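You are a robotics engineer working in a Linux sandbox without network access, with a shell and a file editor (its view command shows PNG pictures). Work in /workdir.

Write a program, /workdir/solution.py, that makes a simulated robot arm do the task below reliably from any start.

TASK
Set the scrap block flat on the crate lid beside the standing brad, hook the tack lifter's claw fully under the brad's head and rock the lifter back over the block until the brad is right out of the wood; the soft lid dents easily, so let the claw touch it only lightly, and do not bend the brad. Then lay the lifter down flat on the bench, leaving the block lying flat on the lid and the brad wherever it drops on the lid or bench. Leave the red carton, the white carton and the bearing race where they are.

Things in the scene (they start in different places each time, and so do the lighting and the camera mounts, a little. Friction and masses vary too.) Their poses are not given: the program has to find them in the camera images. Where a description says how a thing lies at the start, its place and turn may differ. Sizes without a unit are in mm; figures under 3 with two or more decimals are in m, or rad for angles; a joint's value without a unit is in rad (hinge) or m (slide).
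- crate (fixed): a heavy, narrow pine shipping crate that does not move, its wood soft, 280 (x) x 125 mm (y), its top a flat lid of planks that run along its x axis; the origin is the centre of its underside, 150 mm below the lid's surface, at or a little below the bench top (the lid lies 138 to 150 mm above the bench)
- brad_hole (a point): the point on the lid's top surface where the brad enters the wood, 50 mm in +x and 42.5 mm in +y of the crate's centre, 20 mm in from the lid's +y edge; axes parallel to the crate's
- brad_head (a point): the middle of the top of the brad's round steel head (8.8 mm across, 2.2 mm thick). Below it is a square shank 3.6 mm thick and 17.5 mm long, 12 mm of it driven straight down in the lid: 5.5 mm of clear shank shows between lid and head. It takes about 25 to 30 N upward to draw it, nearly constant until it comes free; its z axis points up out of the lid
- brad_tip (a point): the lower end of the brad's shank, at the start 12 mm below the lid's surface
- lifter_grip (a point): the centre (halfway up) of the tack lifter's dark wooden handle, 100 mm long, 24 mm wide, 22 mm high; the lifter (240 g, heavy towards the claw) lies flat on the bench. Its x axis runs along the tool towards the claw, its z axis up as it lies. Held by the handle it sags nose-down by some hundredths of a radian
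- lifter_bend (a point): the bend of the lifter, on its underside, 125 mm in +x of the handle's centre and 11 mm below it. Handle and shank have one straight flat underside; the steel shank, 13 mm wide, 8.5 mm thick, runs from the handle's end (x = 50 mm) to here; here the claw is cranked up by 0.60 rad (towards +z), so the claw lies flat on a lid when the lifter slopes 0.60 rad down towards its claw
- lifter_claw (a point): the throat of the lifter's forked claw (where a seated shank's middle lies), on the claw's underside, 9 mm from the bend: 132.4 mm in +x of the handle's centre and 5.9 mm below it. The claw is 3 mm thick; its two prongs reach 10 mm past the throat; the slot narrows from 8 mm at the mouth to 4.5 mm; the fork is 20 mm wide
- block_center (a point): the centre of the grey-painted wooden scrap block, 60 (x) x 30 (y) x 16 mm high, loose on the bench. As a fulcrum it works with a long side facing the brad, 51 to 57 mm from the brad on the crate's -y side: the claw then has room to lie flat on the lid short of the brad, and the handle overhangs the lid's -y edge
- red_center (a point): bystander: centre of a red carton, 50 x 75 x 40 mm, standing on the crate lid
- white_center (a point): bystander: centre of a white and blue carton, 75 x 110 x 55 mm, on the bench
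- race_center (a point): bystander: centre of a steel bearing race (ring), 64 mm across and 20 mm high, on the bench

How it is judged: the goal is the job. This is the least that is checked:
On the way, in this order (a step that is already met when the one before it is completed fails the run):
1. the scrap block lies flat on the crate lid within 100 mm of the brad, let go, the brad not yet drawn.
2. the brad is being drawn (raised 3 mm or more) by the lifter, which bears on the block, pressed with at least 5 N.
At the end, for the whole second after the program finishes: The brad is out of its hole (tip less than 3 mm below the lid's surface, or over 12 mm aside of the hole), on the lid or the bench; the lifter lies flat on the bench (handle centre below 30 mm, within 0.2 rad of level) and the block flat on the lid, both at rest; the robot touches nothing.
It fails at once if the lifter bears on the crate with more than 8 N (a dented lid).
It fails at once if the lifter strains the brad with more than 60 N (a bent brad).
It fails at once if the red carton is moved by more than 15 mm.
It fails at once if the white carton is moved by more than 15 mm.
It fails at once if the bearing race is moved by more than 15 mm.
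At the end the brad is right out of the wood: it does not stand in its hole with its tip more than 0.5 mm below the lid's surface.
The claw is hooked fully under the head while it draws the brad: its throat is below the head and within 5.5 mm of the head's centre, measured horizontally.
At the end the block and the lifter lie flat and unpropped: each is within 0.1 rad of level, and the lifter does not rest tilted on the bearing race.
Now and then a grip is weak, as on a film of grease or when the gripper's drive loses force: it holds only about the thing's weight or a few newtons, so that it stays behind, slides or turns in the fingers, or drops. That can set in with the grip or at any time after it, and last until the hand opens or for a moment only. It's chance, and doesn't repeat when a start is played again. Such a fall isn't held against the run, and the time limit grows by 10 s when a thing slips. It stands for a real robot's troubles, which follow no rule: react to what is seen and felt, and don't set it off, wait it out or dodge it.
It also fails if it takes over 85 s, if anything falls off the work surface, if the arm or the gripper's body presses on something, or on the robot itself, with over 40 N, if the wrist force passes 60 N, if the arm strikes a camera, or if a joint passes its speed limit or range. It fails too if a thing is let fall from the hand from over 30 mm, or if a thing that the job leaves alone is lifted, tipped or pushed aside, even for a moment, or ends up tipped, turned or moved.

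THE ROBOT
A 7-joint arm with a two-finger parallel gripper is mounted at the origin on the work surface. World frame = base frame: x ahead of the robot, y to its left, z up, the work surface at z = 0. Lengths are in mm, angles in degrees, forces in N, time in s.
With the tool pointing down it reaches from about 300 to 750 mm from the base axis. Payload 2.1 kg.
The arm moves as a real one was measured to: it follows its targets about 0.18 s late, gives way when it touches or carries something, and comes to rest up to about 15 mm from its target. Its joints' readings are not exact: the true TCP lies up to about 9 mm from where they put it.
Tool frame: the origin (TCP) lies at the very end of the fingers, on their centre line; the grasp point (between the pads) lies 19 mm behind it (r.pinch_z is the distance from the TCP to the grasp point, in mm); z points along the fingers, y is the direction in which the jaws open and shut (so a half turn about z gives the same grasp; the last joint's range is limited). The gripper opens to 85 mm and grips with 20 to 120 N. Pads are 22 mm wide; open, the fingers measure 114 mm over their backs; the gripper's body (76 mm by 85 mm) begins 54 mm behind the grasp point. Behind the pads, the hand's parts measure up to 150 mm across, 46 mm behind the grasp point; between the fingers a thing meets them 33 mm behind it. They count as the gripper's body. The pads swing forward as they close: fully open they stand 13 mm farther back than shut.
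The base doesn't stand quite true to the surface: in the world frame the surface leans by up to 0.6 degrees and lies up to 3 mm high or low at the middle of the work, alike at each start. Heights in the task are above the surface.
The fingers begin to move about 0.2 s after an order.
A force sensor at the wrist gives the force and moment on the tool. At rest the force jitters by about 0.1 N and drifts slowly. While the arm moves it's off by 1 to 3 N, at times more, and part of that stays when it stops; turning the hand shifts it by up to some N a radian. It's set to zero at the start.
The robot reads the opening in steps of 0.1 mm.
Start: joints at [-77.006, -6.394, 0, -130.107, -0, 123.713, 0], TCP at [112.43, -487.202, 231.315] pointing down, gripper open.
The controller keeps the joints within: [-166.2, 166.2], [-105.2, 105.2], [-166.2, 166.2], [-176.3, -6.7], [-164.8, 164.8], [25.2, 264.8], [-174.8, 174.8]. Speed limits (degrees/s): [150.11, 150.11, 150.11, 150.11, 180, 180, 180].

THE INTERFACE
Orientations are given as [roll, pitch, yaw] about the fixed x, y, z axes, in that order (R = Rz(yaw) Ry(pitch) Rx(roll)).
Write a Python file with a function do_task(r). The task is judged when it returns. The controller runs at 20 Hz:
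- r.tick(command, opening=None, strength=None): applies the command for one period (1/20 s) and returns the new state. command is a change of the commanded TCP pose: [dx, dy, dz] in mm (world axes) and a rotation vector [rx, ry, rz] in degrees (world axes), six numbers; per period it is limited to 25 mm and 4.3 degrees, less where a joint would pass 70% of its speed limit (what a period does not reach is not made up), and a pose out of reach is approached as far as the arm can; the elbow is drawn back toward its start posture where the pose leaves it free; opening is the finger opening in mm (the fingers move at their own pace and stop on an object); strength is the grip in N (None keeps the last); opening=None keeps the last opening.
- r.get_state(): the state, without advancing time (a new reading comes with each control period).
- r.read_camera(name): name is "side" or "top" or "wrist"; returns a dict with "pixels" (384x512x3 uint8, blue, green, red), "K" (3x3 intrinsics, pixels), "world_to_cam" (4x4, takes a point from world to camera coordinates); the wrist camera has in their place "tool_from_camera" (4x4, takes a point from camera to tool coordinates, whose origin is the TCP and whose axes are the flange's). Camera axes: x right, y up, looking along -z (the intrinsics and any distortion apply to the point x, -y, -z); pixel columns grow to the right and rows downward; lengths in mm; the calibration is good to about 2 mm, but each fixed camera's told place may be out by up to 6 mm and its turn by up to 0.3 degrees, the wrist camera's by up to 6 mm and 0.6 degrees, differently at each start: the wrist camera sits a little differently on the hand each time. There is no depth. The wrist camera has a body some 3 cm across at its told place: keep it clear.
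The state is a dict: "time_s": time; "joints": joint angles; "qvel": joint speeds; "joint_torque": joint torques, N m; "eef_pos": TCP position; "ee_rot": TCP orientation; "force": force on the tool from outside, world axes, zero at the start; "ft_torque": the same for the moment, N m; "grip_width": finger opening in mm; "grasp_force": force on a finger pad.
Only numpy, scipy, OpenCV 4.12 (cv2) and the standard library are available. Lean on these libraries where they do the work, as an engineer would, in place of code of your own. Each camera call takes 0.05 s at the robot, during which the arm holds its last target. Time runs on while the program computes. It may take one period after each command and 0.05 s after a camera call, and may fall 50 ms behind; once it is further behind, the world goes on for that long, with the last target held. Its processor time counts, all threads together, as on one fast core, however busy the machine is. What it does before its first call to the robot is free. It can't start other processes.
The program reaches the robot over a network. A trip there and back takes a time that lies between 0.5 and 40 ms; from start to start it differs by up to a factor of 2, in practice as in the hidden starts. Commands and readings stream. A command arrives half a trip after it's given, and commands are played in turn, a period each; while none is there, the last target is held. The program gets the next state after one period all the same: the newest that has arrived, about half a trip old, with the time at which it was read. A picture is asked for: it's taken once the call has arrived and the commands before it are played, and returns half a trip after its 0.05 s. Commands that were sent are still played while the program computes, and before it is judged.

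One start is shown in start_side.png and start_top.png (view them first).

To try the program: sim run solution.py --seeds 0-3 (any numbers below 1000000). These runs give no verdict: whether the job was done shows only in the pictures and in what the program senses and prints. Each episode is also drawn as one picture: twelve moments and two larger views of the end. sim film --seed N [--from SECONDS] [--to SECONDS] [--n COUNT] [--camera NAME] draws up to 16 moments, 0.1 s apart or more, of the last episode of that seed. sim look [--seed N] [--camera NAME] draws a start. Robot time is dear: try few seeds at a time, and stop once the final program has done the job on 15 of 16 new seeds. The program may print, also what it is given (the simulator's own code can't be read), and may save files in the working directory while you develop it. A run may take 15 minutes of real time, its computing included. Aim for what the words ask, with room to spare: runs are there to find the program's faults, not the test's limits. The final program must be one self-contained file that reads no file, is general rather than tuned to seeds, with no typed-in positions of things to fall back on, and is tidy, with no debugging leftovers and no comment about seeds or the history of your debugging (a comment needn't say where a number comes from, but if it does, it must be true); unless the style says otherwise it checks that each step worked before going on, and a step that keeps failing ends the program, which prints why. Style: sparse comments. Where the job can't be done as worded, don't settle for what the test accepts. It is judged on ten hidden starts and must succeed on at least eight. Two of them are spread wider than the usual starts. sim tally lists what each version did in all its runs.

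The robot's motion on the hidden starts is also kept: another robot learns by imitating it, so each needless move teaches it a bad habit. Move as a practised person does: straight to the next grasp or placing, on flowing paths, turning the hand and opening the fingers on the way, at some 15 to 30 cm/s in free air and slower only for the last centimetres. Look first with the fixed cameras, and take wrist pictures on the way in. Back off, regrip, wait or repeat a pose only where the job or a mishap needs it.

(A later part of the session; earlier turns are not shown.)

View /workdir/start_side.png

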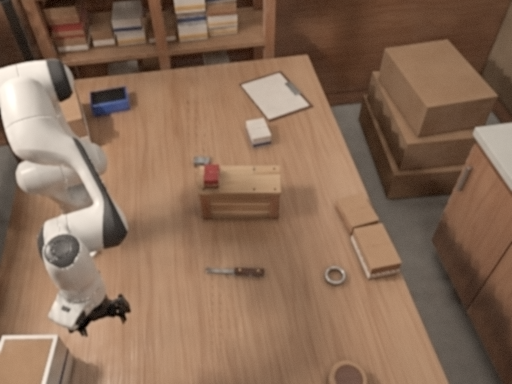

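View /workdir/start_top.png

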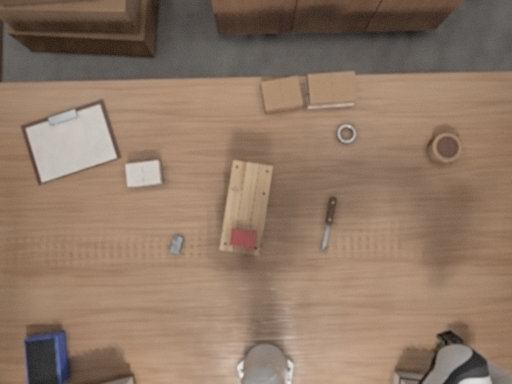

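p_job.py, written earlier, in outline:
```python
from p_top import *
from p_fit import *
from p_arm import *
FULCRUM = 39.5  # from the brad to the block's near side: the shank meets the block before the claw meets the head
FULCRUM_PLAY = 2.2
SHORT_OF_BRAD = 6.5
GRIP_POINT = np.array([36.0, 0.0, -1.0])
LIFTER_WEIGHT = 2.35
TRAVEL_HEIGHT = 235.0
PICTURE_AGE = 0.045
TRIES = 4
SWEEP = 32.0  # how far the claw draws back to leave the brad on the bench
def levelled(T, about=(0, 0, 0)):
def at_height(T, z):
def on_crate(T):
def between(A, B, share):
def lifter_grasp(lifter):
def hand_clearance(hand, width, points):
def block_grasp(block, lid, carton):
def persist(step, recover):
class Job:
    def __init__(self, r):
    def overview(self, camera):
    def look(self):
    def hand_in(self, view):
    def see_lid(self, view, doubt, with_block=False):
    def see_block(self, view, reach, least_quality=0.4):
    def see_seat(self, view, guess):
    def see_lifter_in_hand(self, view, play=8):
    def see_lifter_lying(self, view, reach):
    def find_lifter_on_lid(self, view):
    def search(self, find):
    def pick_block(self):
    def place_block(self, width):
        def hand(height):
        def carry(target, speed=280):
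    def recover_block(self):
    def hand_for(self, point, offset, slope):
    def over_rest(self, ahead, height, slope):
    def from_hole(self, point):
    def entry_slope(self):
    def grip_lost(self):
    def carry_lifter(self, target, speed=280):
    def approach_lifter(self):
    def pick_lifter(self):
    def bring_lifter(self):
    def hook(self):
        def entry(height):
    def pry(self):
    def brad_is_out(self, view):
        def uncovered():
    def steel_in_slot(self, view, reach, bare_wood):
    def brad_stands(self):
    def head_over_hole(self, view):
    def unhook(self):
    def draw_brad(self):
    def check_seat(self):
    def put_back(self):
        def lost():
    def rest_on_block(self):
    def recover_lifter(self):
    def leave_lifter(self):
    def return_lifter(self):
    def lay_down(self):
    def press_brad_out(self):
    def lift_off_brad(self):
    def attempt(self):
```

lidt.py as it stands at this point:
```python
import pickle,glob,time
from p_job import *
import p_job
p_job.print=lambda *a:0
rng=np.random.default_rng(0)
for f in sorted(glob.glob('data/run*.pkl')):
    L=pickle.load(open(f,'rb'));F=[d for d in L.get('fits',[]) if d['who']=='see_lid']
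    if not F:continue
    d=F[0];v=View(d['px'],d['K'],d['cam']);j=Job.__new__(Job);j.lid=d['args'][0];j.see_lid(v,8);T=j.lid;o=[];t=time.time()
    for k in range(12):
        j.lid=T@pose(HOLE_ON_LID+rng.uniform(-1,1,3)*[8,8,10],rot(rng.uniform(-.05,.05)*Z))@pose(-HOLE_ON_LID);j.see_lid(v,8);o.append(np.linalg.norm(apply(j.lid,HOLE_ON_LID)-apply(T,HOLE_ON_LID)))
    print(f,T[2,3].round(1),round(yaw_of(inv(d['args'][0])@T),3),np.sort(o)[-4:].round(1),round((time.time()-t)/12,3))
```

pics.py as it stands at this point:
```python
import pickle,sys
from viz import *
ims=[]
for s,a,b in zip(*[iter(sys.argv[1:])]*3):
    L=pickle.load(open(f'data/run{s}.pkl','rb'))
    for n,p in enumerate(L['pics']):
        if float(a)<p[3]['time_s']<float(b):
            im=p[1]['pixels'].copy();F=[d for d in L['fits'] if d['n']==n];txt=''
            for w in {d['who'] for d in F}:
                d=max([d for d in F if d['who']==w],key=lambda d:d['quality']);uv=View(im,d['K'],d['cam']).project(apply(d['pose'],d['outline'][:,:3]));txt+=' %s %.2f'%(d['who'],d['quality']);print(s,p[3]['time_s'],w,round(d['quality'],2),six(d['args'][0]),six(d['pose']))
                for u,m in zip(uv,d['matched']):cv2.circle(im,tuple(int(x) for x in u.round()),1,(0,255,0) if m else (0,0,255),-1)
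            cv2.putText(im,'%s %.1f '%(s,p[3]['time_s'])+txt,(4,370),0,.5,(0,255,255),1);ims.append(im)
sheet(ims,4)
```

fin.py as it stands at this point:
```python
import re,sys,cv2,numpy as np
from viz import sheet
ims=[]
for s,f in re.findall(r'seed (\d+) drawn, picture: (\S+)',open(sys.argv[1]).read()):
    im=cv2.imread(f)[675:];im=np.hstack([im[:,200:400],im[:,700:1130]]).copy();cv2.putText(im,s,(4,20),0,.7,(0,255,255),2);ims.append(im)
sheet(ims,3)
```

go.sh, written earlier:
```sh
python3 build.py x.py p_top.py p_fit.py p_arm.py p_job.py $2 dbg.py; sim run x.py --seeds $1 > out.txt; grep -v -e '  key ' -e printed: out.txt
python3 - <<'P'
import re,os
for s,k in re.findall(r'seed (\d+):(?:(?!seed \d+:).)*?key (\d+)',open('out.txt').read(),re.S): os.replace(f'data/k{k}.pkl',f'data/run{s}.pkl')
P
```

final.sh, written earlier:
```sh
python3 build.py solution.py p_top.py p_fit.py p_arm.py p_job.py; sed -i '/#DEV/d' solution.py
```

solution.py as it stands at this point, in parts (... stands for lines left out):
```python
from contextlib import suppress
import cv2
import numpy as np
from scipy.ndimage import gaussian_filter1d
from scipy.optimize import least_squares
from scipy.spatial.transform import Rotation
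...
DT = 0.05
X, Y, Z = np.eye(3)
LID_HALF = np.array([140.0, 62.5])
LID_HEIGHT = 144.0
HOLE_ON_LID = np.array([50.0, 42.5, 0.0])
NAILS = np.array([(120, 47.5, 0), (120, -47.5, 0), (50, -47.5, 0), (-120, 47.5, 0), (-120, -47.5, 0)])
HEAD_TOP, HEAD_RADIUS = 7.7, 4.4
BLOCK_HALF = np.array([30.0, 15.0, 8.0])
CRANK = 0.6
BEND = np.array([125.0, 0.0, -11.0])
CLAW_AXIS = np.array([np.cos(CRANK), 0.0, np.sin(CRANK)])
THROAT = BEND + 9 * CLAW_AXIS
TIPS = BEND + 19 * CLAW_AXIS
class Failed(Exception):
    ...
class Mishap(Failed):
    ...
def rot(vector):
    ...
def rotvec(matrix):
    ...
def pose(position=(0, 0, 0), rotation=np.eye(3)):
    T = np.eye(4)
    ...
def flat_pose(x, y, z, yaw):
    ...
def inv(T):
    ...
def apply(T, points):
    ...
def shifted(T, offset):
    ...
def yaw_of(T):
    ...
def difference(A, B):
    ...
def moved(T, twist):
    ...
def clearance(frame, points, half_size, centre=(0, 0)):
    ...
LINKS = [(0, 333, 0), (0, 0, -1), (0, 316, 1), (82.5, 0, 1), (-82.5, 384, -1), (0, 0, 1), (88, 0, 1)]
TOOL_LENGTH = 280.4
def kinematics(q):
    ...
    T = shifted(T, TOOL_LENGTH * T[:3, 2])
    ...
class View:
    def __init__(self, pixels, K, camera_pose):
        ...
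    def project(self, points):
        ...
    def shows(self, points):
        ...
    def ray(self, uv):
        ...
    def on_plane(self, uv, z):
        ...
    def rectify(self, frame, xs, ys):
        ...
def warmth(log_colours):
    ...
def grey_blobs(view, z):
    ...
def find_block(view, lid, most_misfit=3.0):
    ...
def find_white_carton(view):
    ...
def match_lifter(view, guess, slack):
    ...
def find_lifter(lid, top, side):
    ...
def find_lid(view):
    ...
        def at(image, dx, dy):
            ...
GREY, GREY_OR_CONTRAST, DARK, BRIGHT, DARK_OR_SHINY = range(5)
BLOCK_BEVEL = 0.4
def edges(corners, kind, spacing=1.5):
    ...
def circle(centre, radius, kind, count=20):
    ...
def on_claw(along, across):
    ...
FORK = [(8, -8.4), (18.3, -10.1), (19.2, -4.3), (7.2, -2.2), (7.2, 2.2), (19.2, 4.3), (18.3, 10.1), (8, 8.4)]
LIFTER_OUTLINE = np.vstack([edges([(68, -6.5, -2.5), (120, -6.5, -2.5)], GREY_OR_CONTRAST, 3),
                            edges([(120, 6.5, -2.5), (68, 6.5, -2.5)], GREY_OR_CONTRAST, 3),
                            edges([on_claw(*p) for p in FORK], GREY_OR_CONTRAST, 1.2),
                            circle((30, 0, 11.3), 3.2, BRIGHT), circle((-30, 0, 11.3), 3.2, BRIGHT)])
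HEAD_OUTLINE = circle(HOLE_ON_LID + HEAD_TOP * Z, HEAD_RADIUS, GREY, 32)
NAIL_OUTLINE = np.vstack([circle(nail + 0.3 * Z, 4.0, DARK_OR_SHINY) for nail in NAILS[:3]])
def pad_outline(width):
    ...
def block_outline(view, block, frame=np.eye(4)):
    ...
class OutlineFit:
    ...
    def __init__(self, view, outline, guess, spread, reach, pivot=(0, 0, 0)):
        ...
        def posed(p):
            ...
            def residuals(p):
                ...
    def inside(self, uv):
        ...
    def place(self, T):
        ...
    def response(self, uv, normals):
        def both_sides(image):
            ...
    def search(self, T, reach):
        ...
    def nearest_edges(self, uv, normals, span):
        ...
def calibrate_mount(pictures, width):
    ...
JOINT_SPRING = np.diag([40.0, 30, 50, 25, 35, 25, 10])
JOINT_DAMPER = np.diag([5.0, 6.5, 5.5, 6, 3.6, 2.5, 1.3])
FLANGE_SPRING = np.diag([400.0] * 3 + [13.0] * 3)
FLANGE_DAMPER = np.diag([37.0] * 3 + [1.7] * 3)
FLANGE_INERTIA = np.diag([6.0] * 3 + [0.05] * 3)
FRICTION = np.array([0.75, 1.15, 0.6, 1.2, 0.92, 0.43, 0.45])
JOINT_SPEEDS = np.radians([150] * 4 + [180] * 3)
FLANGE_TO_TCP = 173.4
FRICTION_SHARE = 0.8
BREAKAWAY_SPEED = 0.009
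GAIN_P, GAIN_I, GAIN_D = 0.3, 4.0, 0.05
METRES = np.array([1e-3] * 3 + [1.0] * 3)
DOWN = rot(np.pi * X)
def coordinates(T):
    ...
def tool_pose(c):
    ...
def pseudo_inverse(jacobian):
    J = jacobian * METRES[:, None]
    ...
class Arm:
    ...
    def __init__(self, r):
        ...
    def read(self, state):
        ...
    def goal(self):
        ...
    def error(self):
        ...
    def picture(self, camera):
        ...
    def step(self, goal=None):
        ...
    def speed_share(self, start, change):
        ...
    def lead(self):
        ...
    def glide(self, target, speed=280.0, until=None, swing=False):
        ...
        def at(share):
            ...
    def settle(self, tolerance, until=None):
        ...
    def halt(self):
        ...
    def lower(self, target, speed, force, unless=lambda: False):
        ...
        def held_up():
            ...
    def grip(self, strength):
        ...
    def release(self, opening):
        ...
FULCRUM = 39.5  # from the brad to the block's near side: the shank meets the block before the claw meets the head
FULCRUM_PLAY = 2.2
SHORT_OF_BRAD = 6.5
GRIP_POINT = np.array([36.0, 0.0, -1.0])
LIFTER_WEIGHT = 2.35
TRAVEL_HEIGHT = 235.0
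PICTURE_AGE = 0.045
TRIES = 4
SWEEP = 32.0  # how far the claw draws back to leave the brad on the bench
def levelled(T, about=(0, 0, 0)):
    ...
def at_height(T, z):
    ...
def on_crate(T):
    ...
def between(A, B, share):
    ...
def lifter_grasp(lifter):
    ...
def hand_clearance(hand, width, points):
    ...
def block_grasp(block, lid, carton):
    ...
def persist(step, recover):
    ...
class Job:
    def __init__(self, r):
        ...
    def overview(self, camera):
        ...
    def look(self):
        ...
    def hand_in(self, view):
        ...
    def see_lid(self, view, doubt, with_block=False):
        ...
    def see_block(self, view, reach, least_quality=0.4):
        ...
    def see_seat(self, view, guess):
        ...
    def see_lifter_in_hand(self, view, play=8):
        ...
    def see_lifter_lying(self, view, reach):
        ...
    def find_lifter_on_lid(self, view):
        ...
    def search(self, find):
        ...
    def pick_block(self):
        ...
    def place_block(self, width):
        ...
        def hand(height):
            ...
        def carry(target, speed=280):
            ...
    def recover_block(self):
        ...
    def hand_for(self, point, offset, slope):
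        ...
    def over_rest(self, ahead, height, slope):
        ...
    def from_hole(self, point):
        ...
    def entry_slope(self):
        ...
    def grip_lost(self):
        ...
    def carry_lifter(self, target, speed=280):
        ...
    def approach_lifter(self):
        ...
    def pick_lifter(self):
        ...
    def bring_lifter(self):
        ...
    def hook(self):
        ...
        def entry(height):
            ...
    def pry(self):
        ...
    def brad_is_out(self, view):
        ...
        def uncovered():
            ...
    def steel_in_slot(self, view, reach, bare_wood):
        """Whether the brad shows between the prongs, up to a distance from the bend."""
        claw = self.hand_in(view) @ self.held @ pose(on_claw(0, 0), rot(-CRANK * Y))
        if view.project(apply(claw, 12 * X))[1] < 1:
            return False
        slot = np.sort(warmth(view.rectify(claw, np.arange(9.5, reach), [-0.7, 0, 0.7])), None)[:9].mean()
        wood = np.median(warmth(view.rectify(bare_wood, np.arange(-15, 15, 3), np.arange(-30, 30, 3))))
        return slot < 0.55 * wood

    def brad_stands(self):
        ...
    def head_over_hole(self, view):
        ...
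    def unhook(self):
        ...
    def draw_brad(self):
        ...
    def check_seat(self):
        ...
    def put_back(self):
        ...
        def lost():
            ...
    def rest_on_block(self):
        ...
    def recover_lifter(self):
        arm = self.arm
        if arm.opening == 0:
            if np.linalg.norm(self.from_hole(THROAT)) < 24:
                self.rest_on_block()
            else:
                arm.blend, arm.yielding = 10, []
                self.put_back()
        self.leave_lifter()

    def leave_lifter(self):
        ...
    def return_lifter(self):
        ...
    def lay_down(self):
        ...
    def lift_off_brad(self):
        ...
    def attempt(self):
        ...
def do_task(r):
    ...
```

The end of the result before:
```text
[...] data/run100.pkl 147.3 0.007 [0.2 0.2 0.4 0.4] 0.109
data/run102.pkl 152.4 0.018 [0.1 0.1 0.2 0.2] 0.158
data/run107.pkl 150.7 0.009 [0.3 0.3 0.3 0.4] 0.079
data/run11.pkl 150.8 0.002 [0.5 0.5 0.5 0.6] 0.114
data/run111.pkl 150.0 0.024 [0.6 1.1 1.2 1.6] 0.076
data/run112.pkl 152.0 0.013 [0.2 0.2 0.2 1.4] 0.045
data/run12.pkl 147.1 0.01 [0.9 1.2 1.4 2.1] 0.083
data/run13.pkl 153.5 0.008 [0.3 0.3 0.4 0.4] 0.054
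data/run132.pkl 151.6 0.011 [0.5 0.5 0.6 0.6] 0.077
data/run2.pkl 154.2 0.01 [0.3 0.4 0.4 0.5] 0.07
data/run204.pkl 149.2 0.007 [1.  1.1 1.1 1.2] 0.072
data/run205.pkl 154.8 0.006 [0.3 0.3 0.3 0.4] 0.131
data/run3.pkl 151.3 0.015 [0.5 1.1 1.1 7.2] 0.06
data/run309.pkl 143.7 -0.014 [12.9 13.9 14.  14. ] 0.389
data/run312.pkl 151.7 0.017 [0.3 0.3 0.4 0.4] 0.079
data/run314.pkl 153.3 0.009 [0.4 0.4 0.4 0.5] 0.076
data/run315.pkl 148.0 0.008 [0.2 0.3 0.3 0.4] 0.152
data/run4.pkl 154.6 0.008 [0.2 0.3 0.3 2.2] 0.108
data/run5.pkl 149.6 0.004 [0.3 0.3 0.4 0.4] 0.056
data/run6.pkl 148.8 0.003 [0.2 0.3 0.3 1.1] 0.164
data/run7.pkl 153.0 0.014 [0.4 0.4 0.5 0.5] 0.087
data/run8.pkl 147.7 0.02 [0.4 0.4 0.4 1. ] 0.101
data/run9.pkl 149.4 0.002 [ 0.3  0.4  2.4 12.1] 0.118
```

```bash
cd /workdir && python3 - <<'P'
import pickle,time
from p_job import *
L=pickle.load(open('data/run309.pkl','rb'));d=[d for d in L['fits'] if d['who']=='see_lid'][0];v=View(d['px'],d['K'],d['cam'])
for turn, rise in product((0, 0.035, -0.035), (0, 8, -8, 15)):
    g=d['args'][0] @ pose(HOLE_ON_LID + rise * Z, rot(turn * Z)) @ pose(-HOLE_ON_LID);t=time.process_time()
    f=OutlineFit(v,d['outline'],g,*d['args'][1:]);print(turn,rise,[m.sum() for m in np.split(f.matched,[32,52,72])],f.pose[2,3].round(1),np.degrees(yaw_of(f.pose)).round(1),landmarks_matched(f),round(time.process_time()-t,3))
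P
```

```text
0 0 [np.int64(29), np.int64(1), np.int64(7), np.int64(0)] 143.7 2.2 1 0.055
0 8 [np.int64(18), np.int64(20), np.int64(3), np.int64(3)] 157.4 3.9 2 0.054
0 -8 [np.int64(30), np.int64(0), np.int64(6), np.int64(0)] 142.8 1.6 1 0.052
0 15 [np.int64(19), np.int64(20), np.int64(3), np.int64(3)] 157.5 3.9 2 0.059
0.035 0 [np.int64(30), np.int64(0), np.int64(9), np.int64(0)] 133.8 5.2 1 0.049
0.035 8 [np.int64(18), np.int64(20), np.int64(2), np.int64(3)] 157.5 3.9 2 0.058
0.035 -8 [np.int64(30), np.int64(0), np.int64(9), np.int64(0)] 132.3 5.1 1 0.052
0.035 15 [np.int64(22), np.int64(1), np.int64(10), np.int64(0)] 150.3 4.6 1 0.047
-0.035 0 [np.int64(31), np.int64(0), np.int64(7), np.int64(0)] 143.0 1.1 1 0.054
-0.035 8 [np.int64(31), np.int64(0), np.int64(7), np.int64(0)] 143.4 1.1 1 0.05
-0.035 -8 [np.int64(31), np.int64(0), np.int64(6), np.int64(0)] 137.0 0.2 1 0.052
-0.035 15 [np.int64(18), np.int64(2), np.int64(0), np.int64(3)] 157.2 1.4 1 0.06
```

```bash
cd /workdir && python3 - <<'P'
def rep(a,b):
    global s
    assert s.count(a)==1,a
    s=s.replace(a,b)
s=open('p_job.py').read()
rep("other.matched.sum() > fit.matched.sum() + 8","landmarks_matched(other) > landmarks_matched(fit)")
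rep('''    counts = [part.sum() for part in np.split(fit.matched, len(HEAD_OUTLINE) + len(NAIL_OUTLINE) // 3 * np.arange(4))]
    return np.greater(counts, (7, 12, 12, 12, 43)).sum()
''','''    head, *nails, block = np.split(fit.matched, len(HEAD_OUTLINE) + len(NAIL_OUTLINE) // 3 * np.arange(4))
    if not len(block):
        del nails[1]  # a finger that hides this nail can pass for it
    return np.count_nonzero([head.sum() > 7, block.sum() > 43] + [nail.sum() > 11 for nail in nails])
''')
open('p_job.py','w').write(s)
P
python3 lidt.py; bash go.sh 309 inj.py | grep -v held; python3 pics.py 309 8 32 >/dev/null
```

View /workdir/m.png

```text
data/run1.pkl 147.6 0.012 [0.3 0.4 0.4 1.1] 0.113
data/run10.pkl 153.8 0.012 [0.2 0.3 0.3 0.4] 0.267
data/run100.pkl 147.3 0.007 [0.2 0.2 0.4 0.4] 0.115
data/run102.pkl 152.4 0.018 [0.1 0.1 0.2 0.2] 0.174
data/run107.pkl 150.7 0.009 [0.3 0.3 0.3 0.4] 0.085
data/run11.pkl 150.8 0.002 [0.5 0.5 0.5 0.6] 0.122
data/run111.pkl 150.0 0.024 [0.6 1.1 1.2 1.6] 0.083
data/run112.pkl 152.0 0.013 [0.2 0.2 0.2 1.4] 0.045
data/run12.pkl 147.1 0.01 [0.9 1.2 1.4 2.1] 0.083
data/run13.pkl 153.5 0.008 [0.3 0.3 0.4 0.4] 0.06
data/run132.pkl 151.6 0.011 [0.5 0.5 0.6 0.6] 0.089
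data/run2.pkl 154.2 0.01 [0.3 0.4 0.4 0.5] 0.075
data/run204.pkl 149.2 0.007 [1.  1.1 1.1 1.2] 0.079
data/run205.pkl 154.8 0.006 [0.3 0.3 0.3 0.4] 0.14
data/run3.pkl 151.3 0.015 [0.5 0.5 1.1 1.1] 0.093
data/run309.pkl 157.4 0.016 [0.3 0.4 0.6 1. ] 0.183
data/run312.pkl 151.7 0.017 [0.3 0.3 0.4 0.4] 0.08
data/run314.pkl 153.3 0.009 [0.4 0.4 0.4 0.5] 0.076
data/run315.pkl 148.0 0.008 [0.2 0.3 0.3 0.4] 0.162
data/run4.pkl 154.6 0.008 [0.2 0.3 0.3 2.2] 0.096
data/run5.pkl 149.6 0.004 [0.3 0.3 0.4 0.4] 0.054
data/run6.pkl 148.8 0.003 [0.2 0.3 0.3 1.1] 0.152
data/run7.pkl 153.0 0.014 [0.4 0.4 0.5 0.5] 0.08
data/run8.pkl 147.7 0.02 [0.4 0.4 0.4 1. ] 0.1
data/run9.pkl 149.4 0.002 [0.2 0.3 0.3 0.4] 0.113
seed 309: ran (41.53 s, 0.62 s of it while the program computed)
  peaks (forces smoothed over 0.04 s; joint_speed as a share of its limit): {'wrist_N': 7.63, 'joint_speed': 0.42}
    block z by touch 6.9
    seat -0.7 39.8 -0.014 0.66
    touch 20.775 [-0.1 -6.7 -2.8]
    seated 22.9917 14.5 [ 0.8  0.2 -2.7] [ 0.   0.  -4.4] [ 0.  -1.6  1.5]
    The claw did not take the brad
    seat 0.1 40.2 -0.006 0.52
    touch 28.4917 [ 0.1 -7.1 -1.5]
    seated 30.7 14.5 [ 0.5 -0.  -2. ] [ 0.   0.  -2.9] [-0.5 -2.1  1.7]
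    pried 33.1667 [-2.7  3.7 16.4]
    slot 0.07 0.38
    stands [np.float64(0.15625), np.float64(0.125), np.float64(0.125), np.float64(0.03125), np.float64(0.0)]
    laid 38.825 -1.6
    slot 0.25 0.37
    roll -0.0 0.89
    The brad is out and the lifter lies on the bench
seed 309 drawn, picture: /workdir/pics/film_126_309.png
1 run
```

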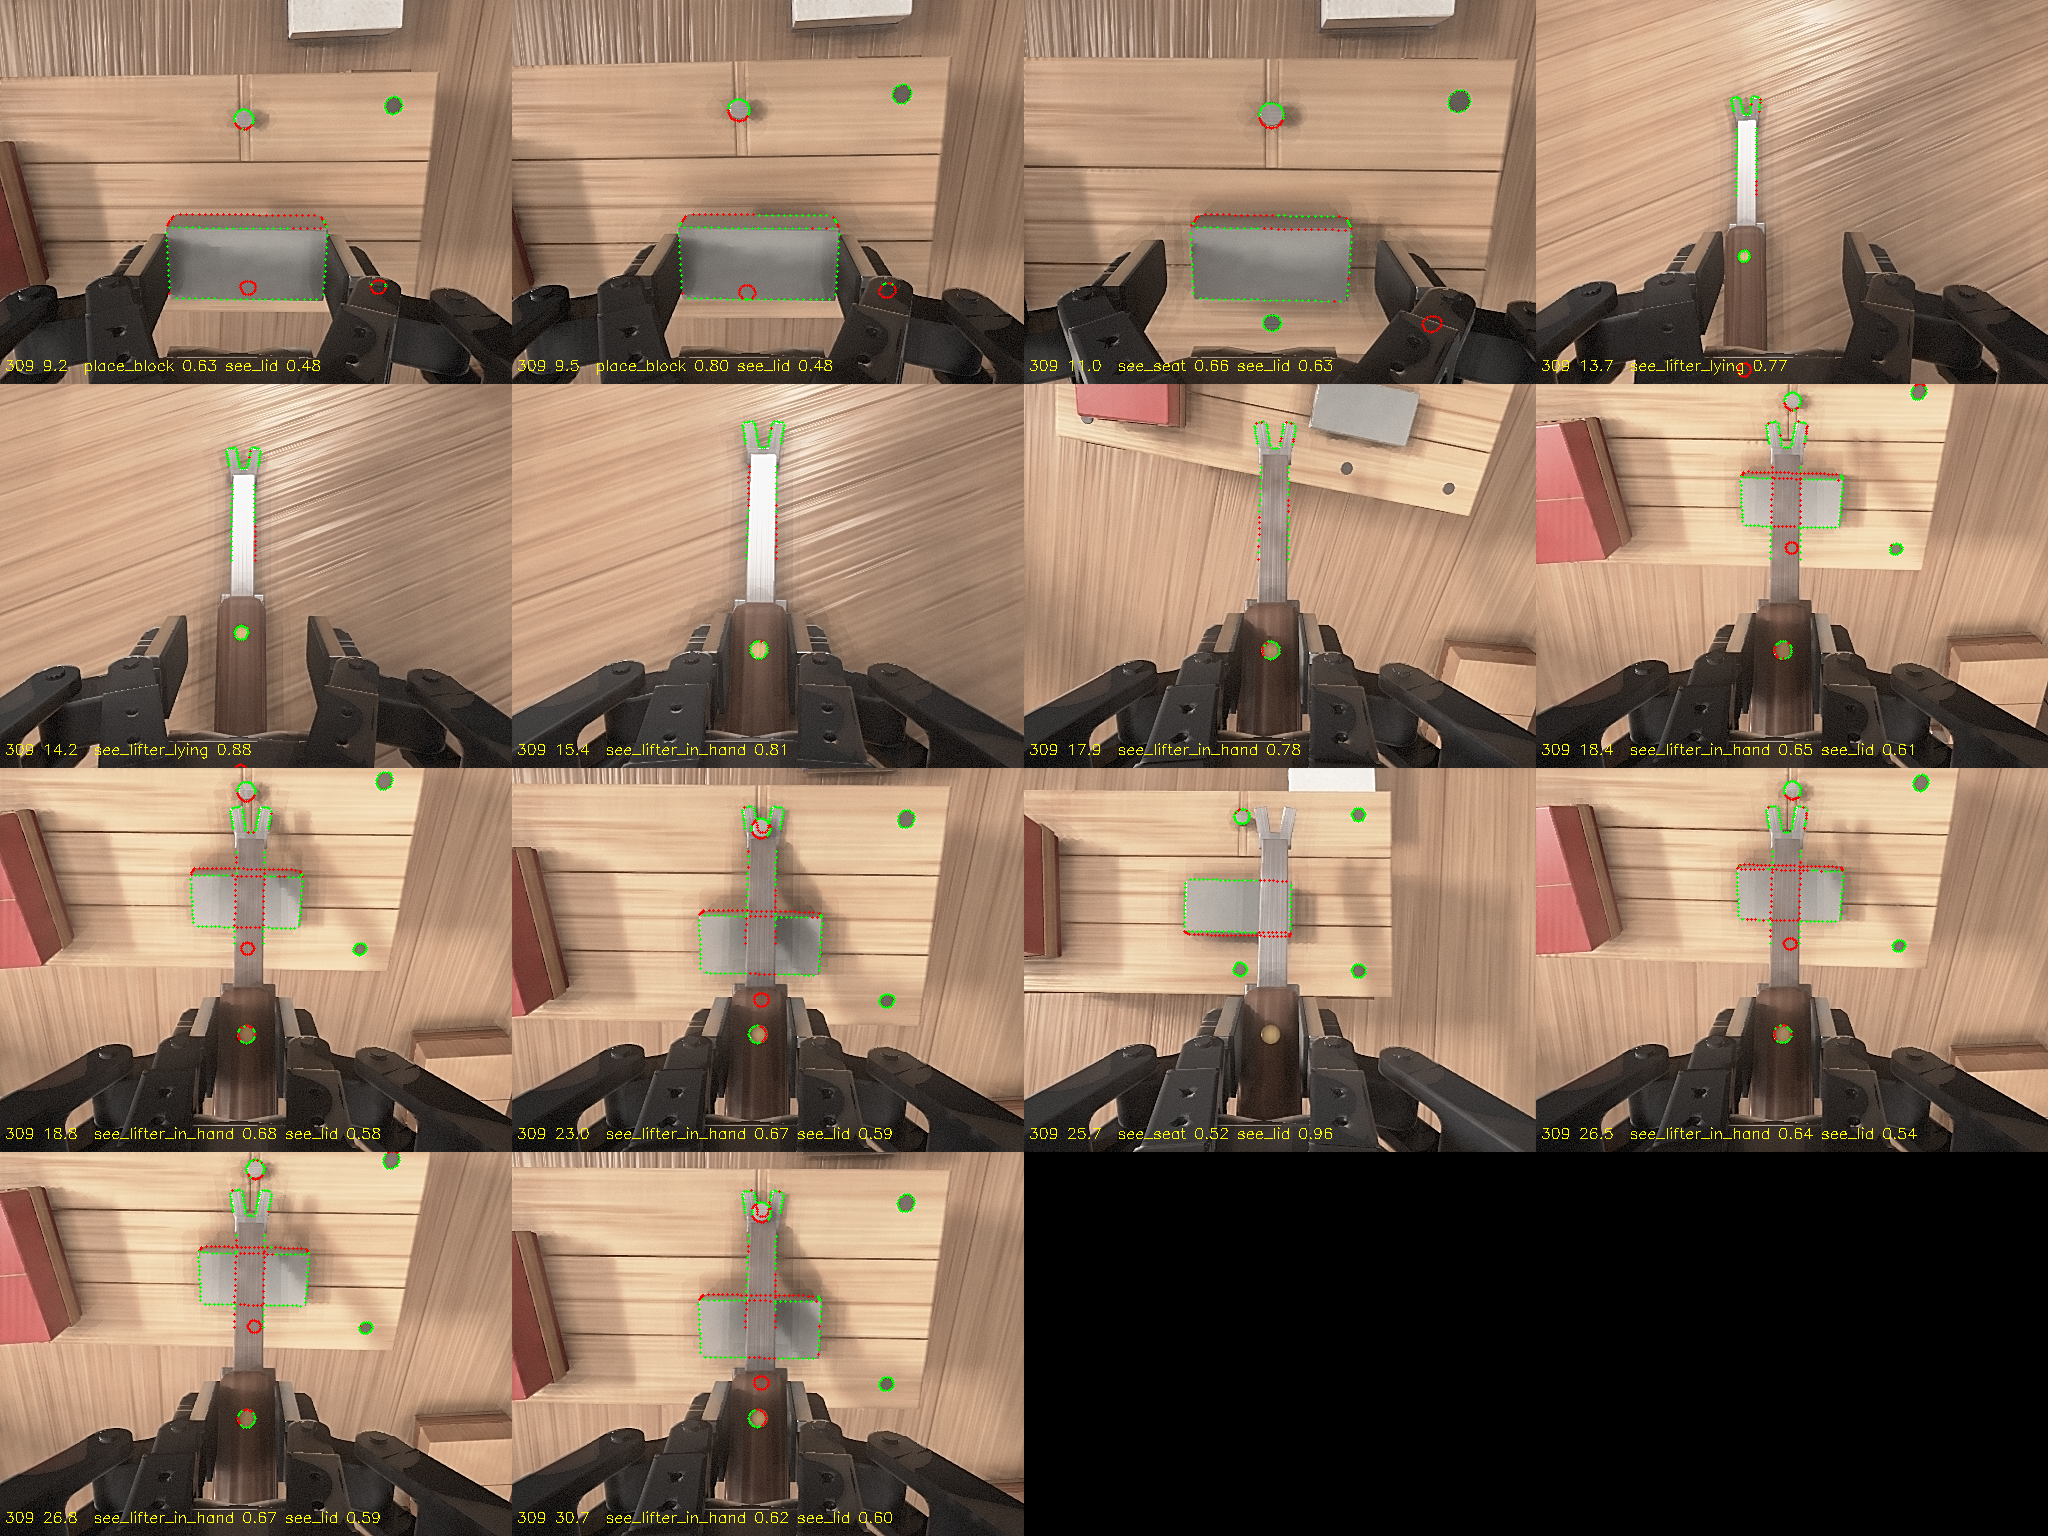

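```bash
cd /workdir && python3 - <<'P'
s=open('p_job.py').read()
for a,b in (("slot < 0.55 * wood","slot < 0.45 * wood"),("if np.linalg.norm(self.from_hole(THROAT)) < 24:","if np.linalg.norm(self.from_hole(THROAT)) < 24 and self.from_hole(TIPS)[1] > -HEAD_RADIUS:")):
    assert s.count(a)==1;s=s.replace(a,b)
open('p_job.py','w').write(s)
P
bash final.sh; python3 -m pyflakes solution.py 2>&1 | head -3; awk 'length>125' solution.py; sim run solution.py --seeds 400-407 | tee f1.txt | grep -v "drawn\|printed"; python3 fin.py f1.txt
```

View /workdir/m.png

```text
seed 400: ran (32.91 s, 0.59 s of it while the program computed)
  peaks (forces smoothed over 0.04 s; joint_speed as a share of its limit): {'wrist_N': 6.52, 'joint_speed': 0.45}
    The brad is out and the lifter lies on the bench
seed 401: ran (31.75 s, 0.88 s of it while the program computed)
  peaks (forces smoothed over 0.04 s; joint_speed as a share of its limit): {'wrist_N': 6.27, 'joint_speed': 0.47}
    The brad is out and the lifter lies on the bench
seed 402: ran (32.93 s, 0.62 s of it while the program computed)
  peaks (forces smoothed over 0.04 s; joint_speed as a share of its limit): {'wrist_N': 7.82, 'joint_speed': 0.44}
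    The brad is out and the lifter lies on the bench
seed 403: ran (31.01 s, 0.52 s of it while the program computed)
  peaks (forces smoothed over 0.04 s; joint_speed as a share of its limit): {'wrist_N': 7.67, 'joint_speed': 0.44}
    The brad is out and the lifter lies on the bench
seed 404: ran (33.08 s, 0.57 s of it while the program computed)
  peaks (forces smoothed over 0.04 s; joint_speed as a share of its limit): {'wrist_N': 7.56, 'joint_speed': 0.42}
    The brad is out and the lifter lies on the bench
seed 405: ran (31.72 s, 0.58 s of it while the program computed)
  peaks (forces smoothed over 0.04 s; joint_speed as a share of its limit): {'wrist_N': 7.98, 'joint_speed': 0.43}
    The brad is out and the lifter lies on the bench
seed 406: ran (31.72 s, 1.04 s of it while the program computed)
  peaks (forces smoothed over 0.04 s; joint_speed as a share of its limit): {'wrist_N': 7.18, 'joint_speed': 0.43}
    The brad is out and the lifter lies on the bench
seed 407: ran (31.57 s, 0.57 s of it while the program computed)
  peaks (forces smoothed over 0.04 s; joint_speed as a share of its limit): {'wrist_N': 6.96, 'joint_speed': 0.43}
    The brad is out and the lifter lies on the bench
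8 run
```

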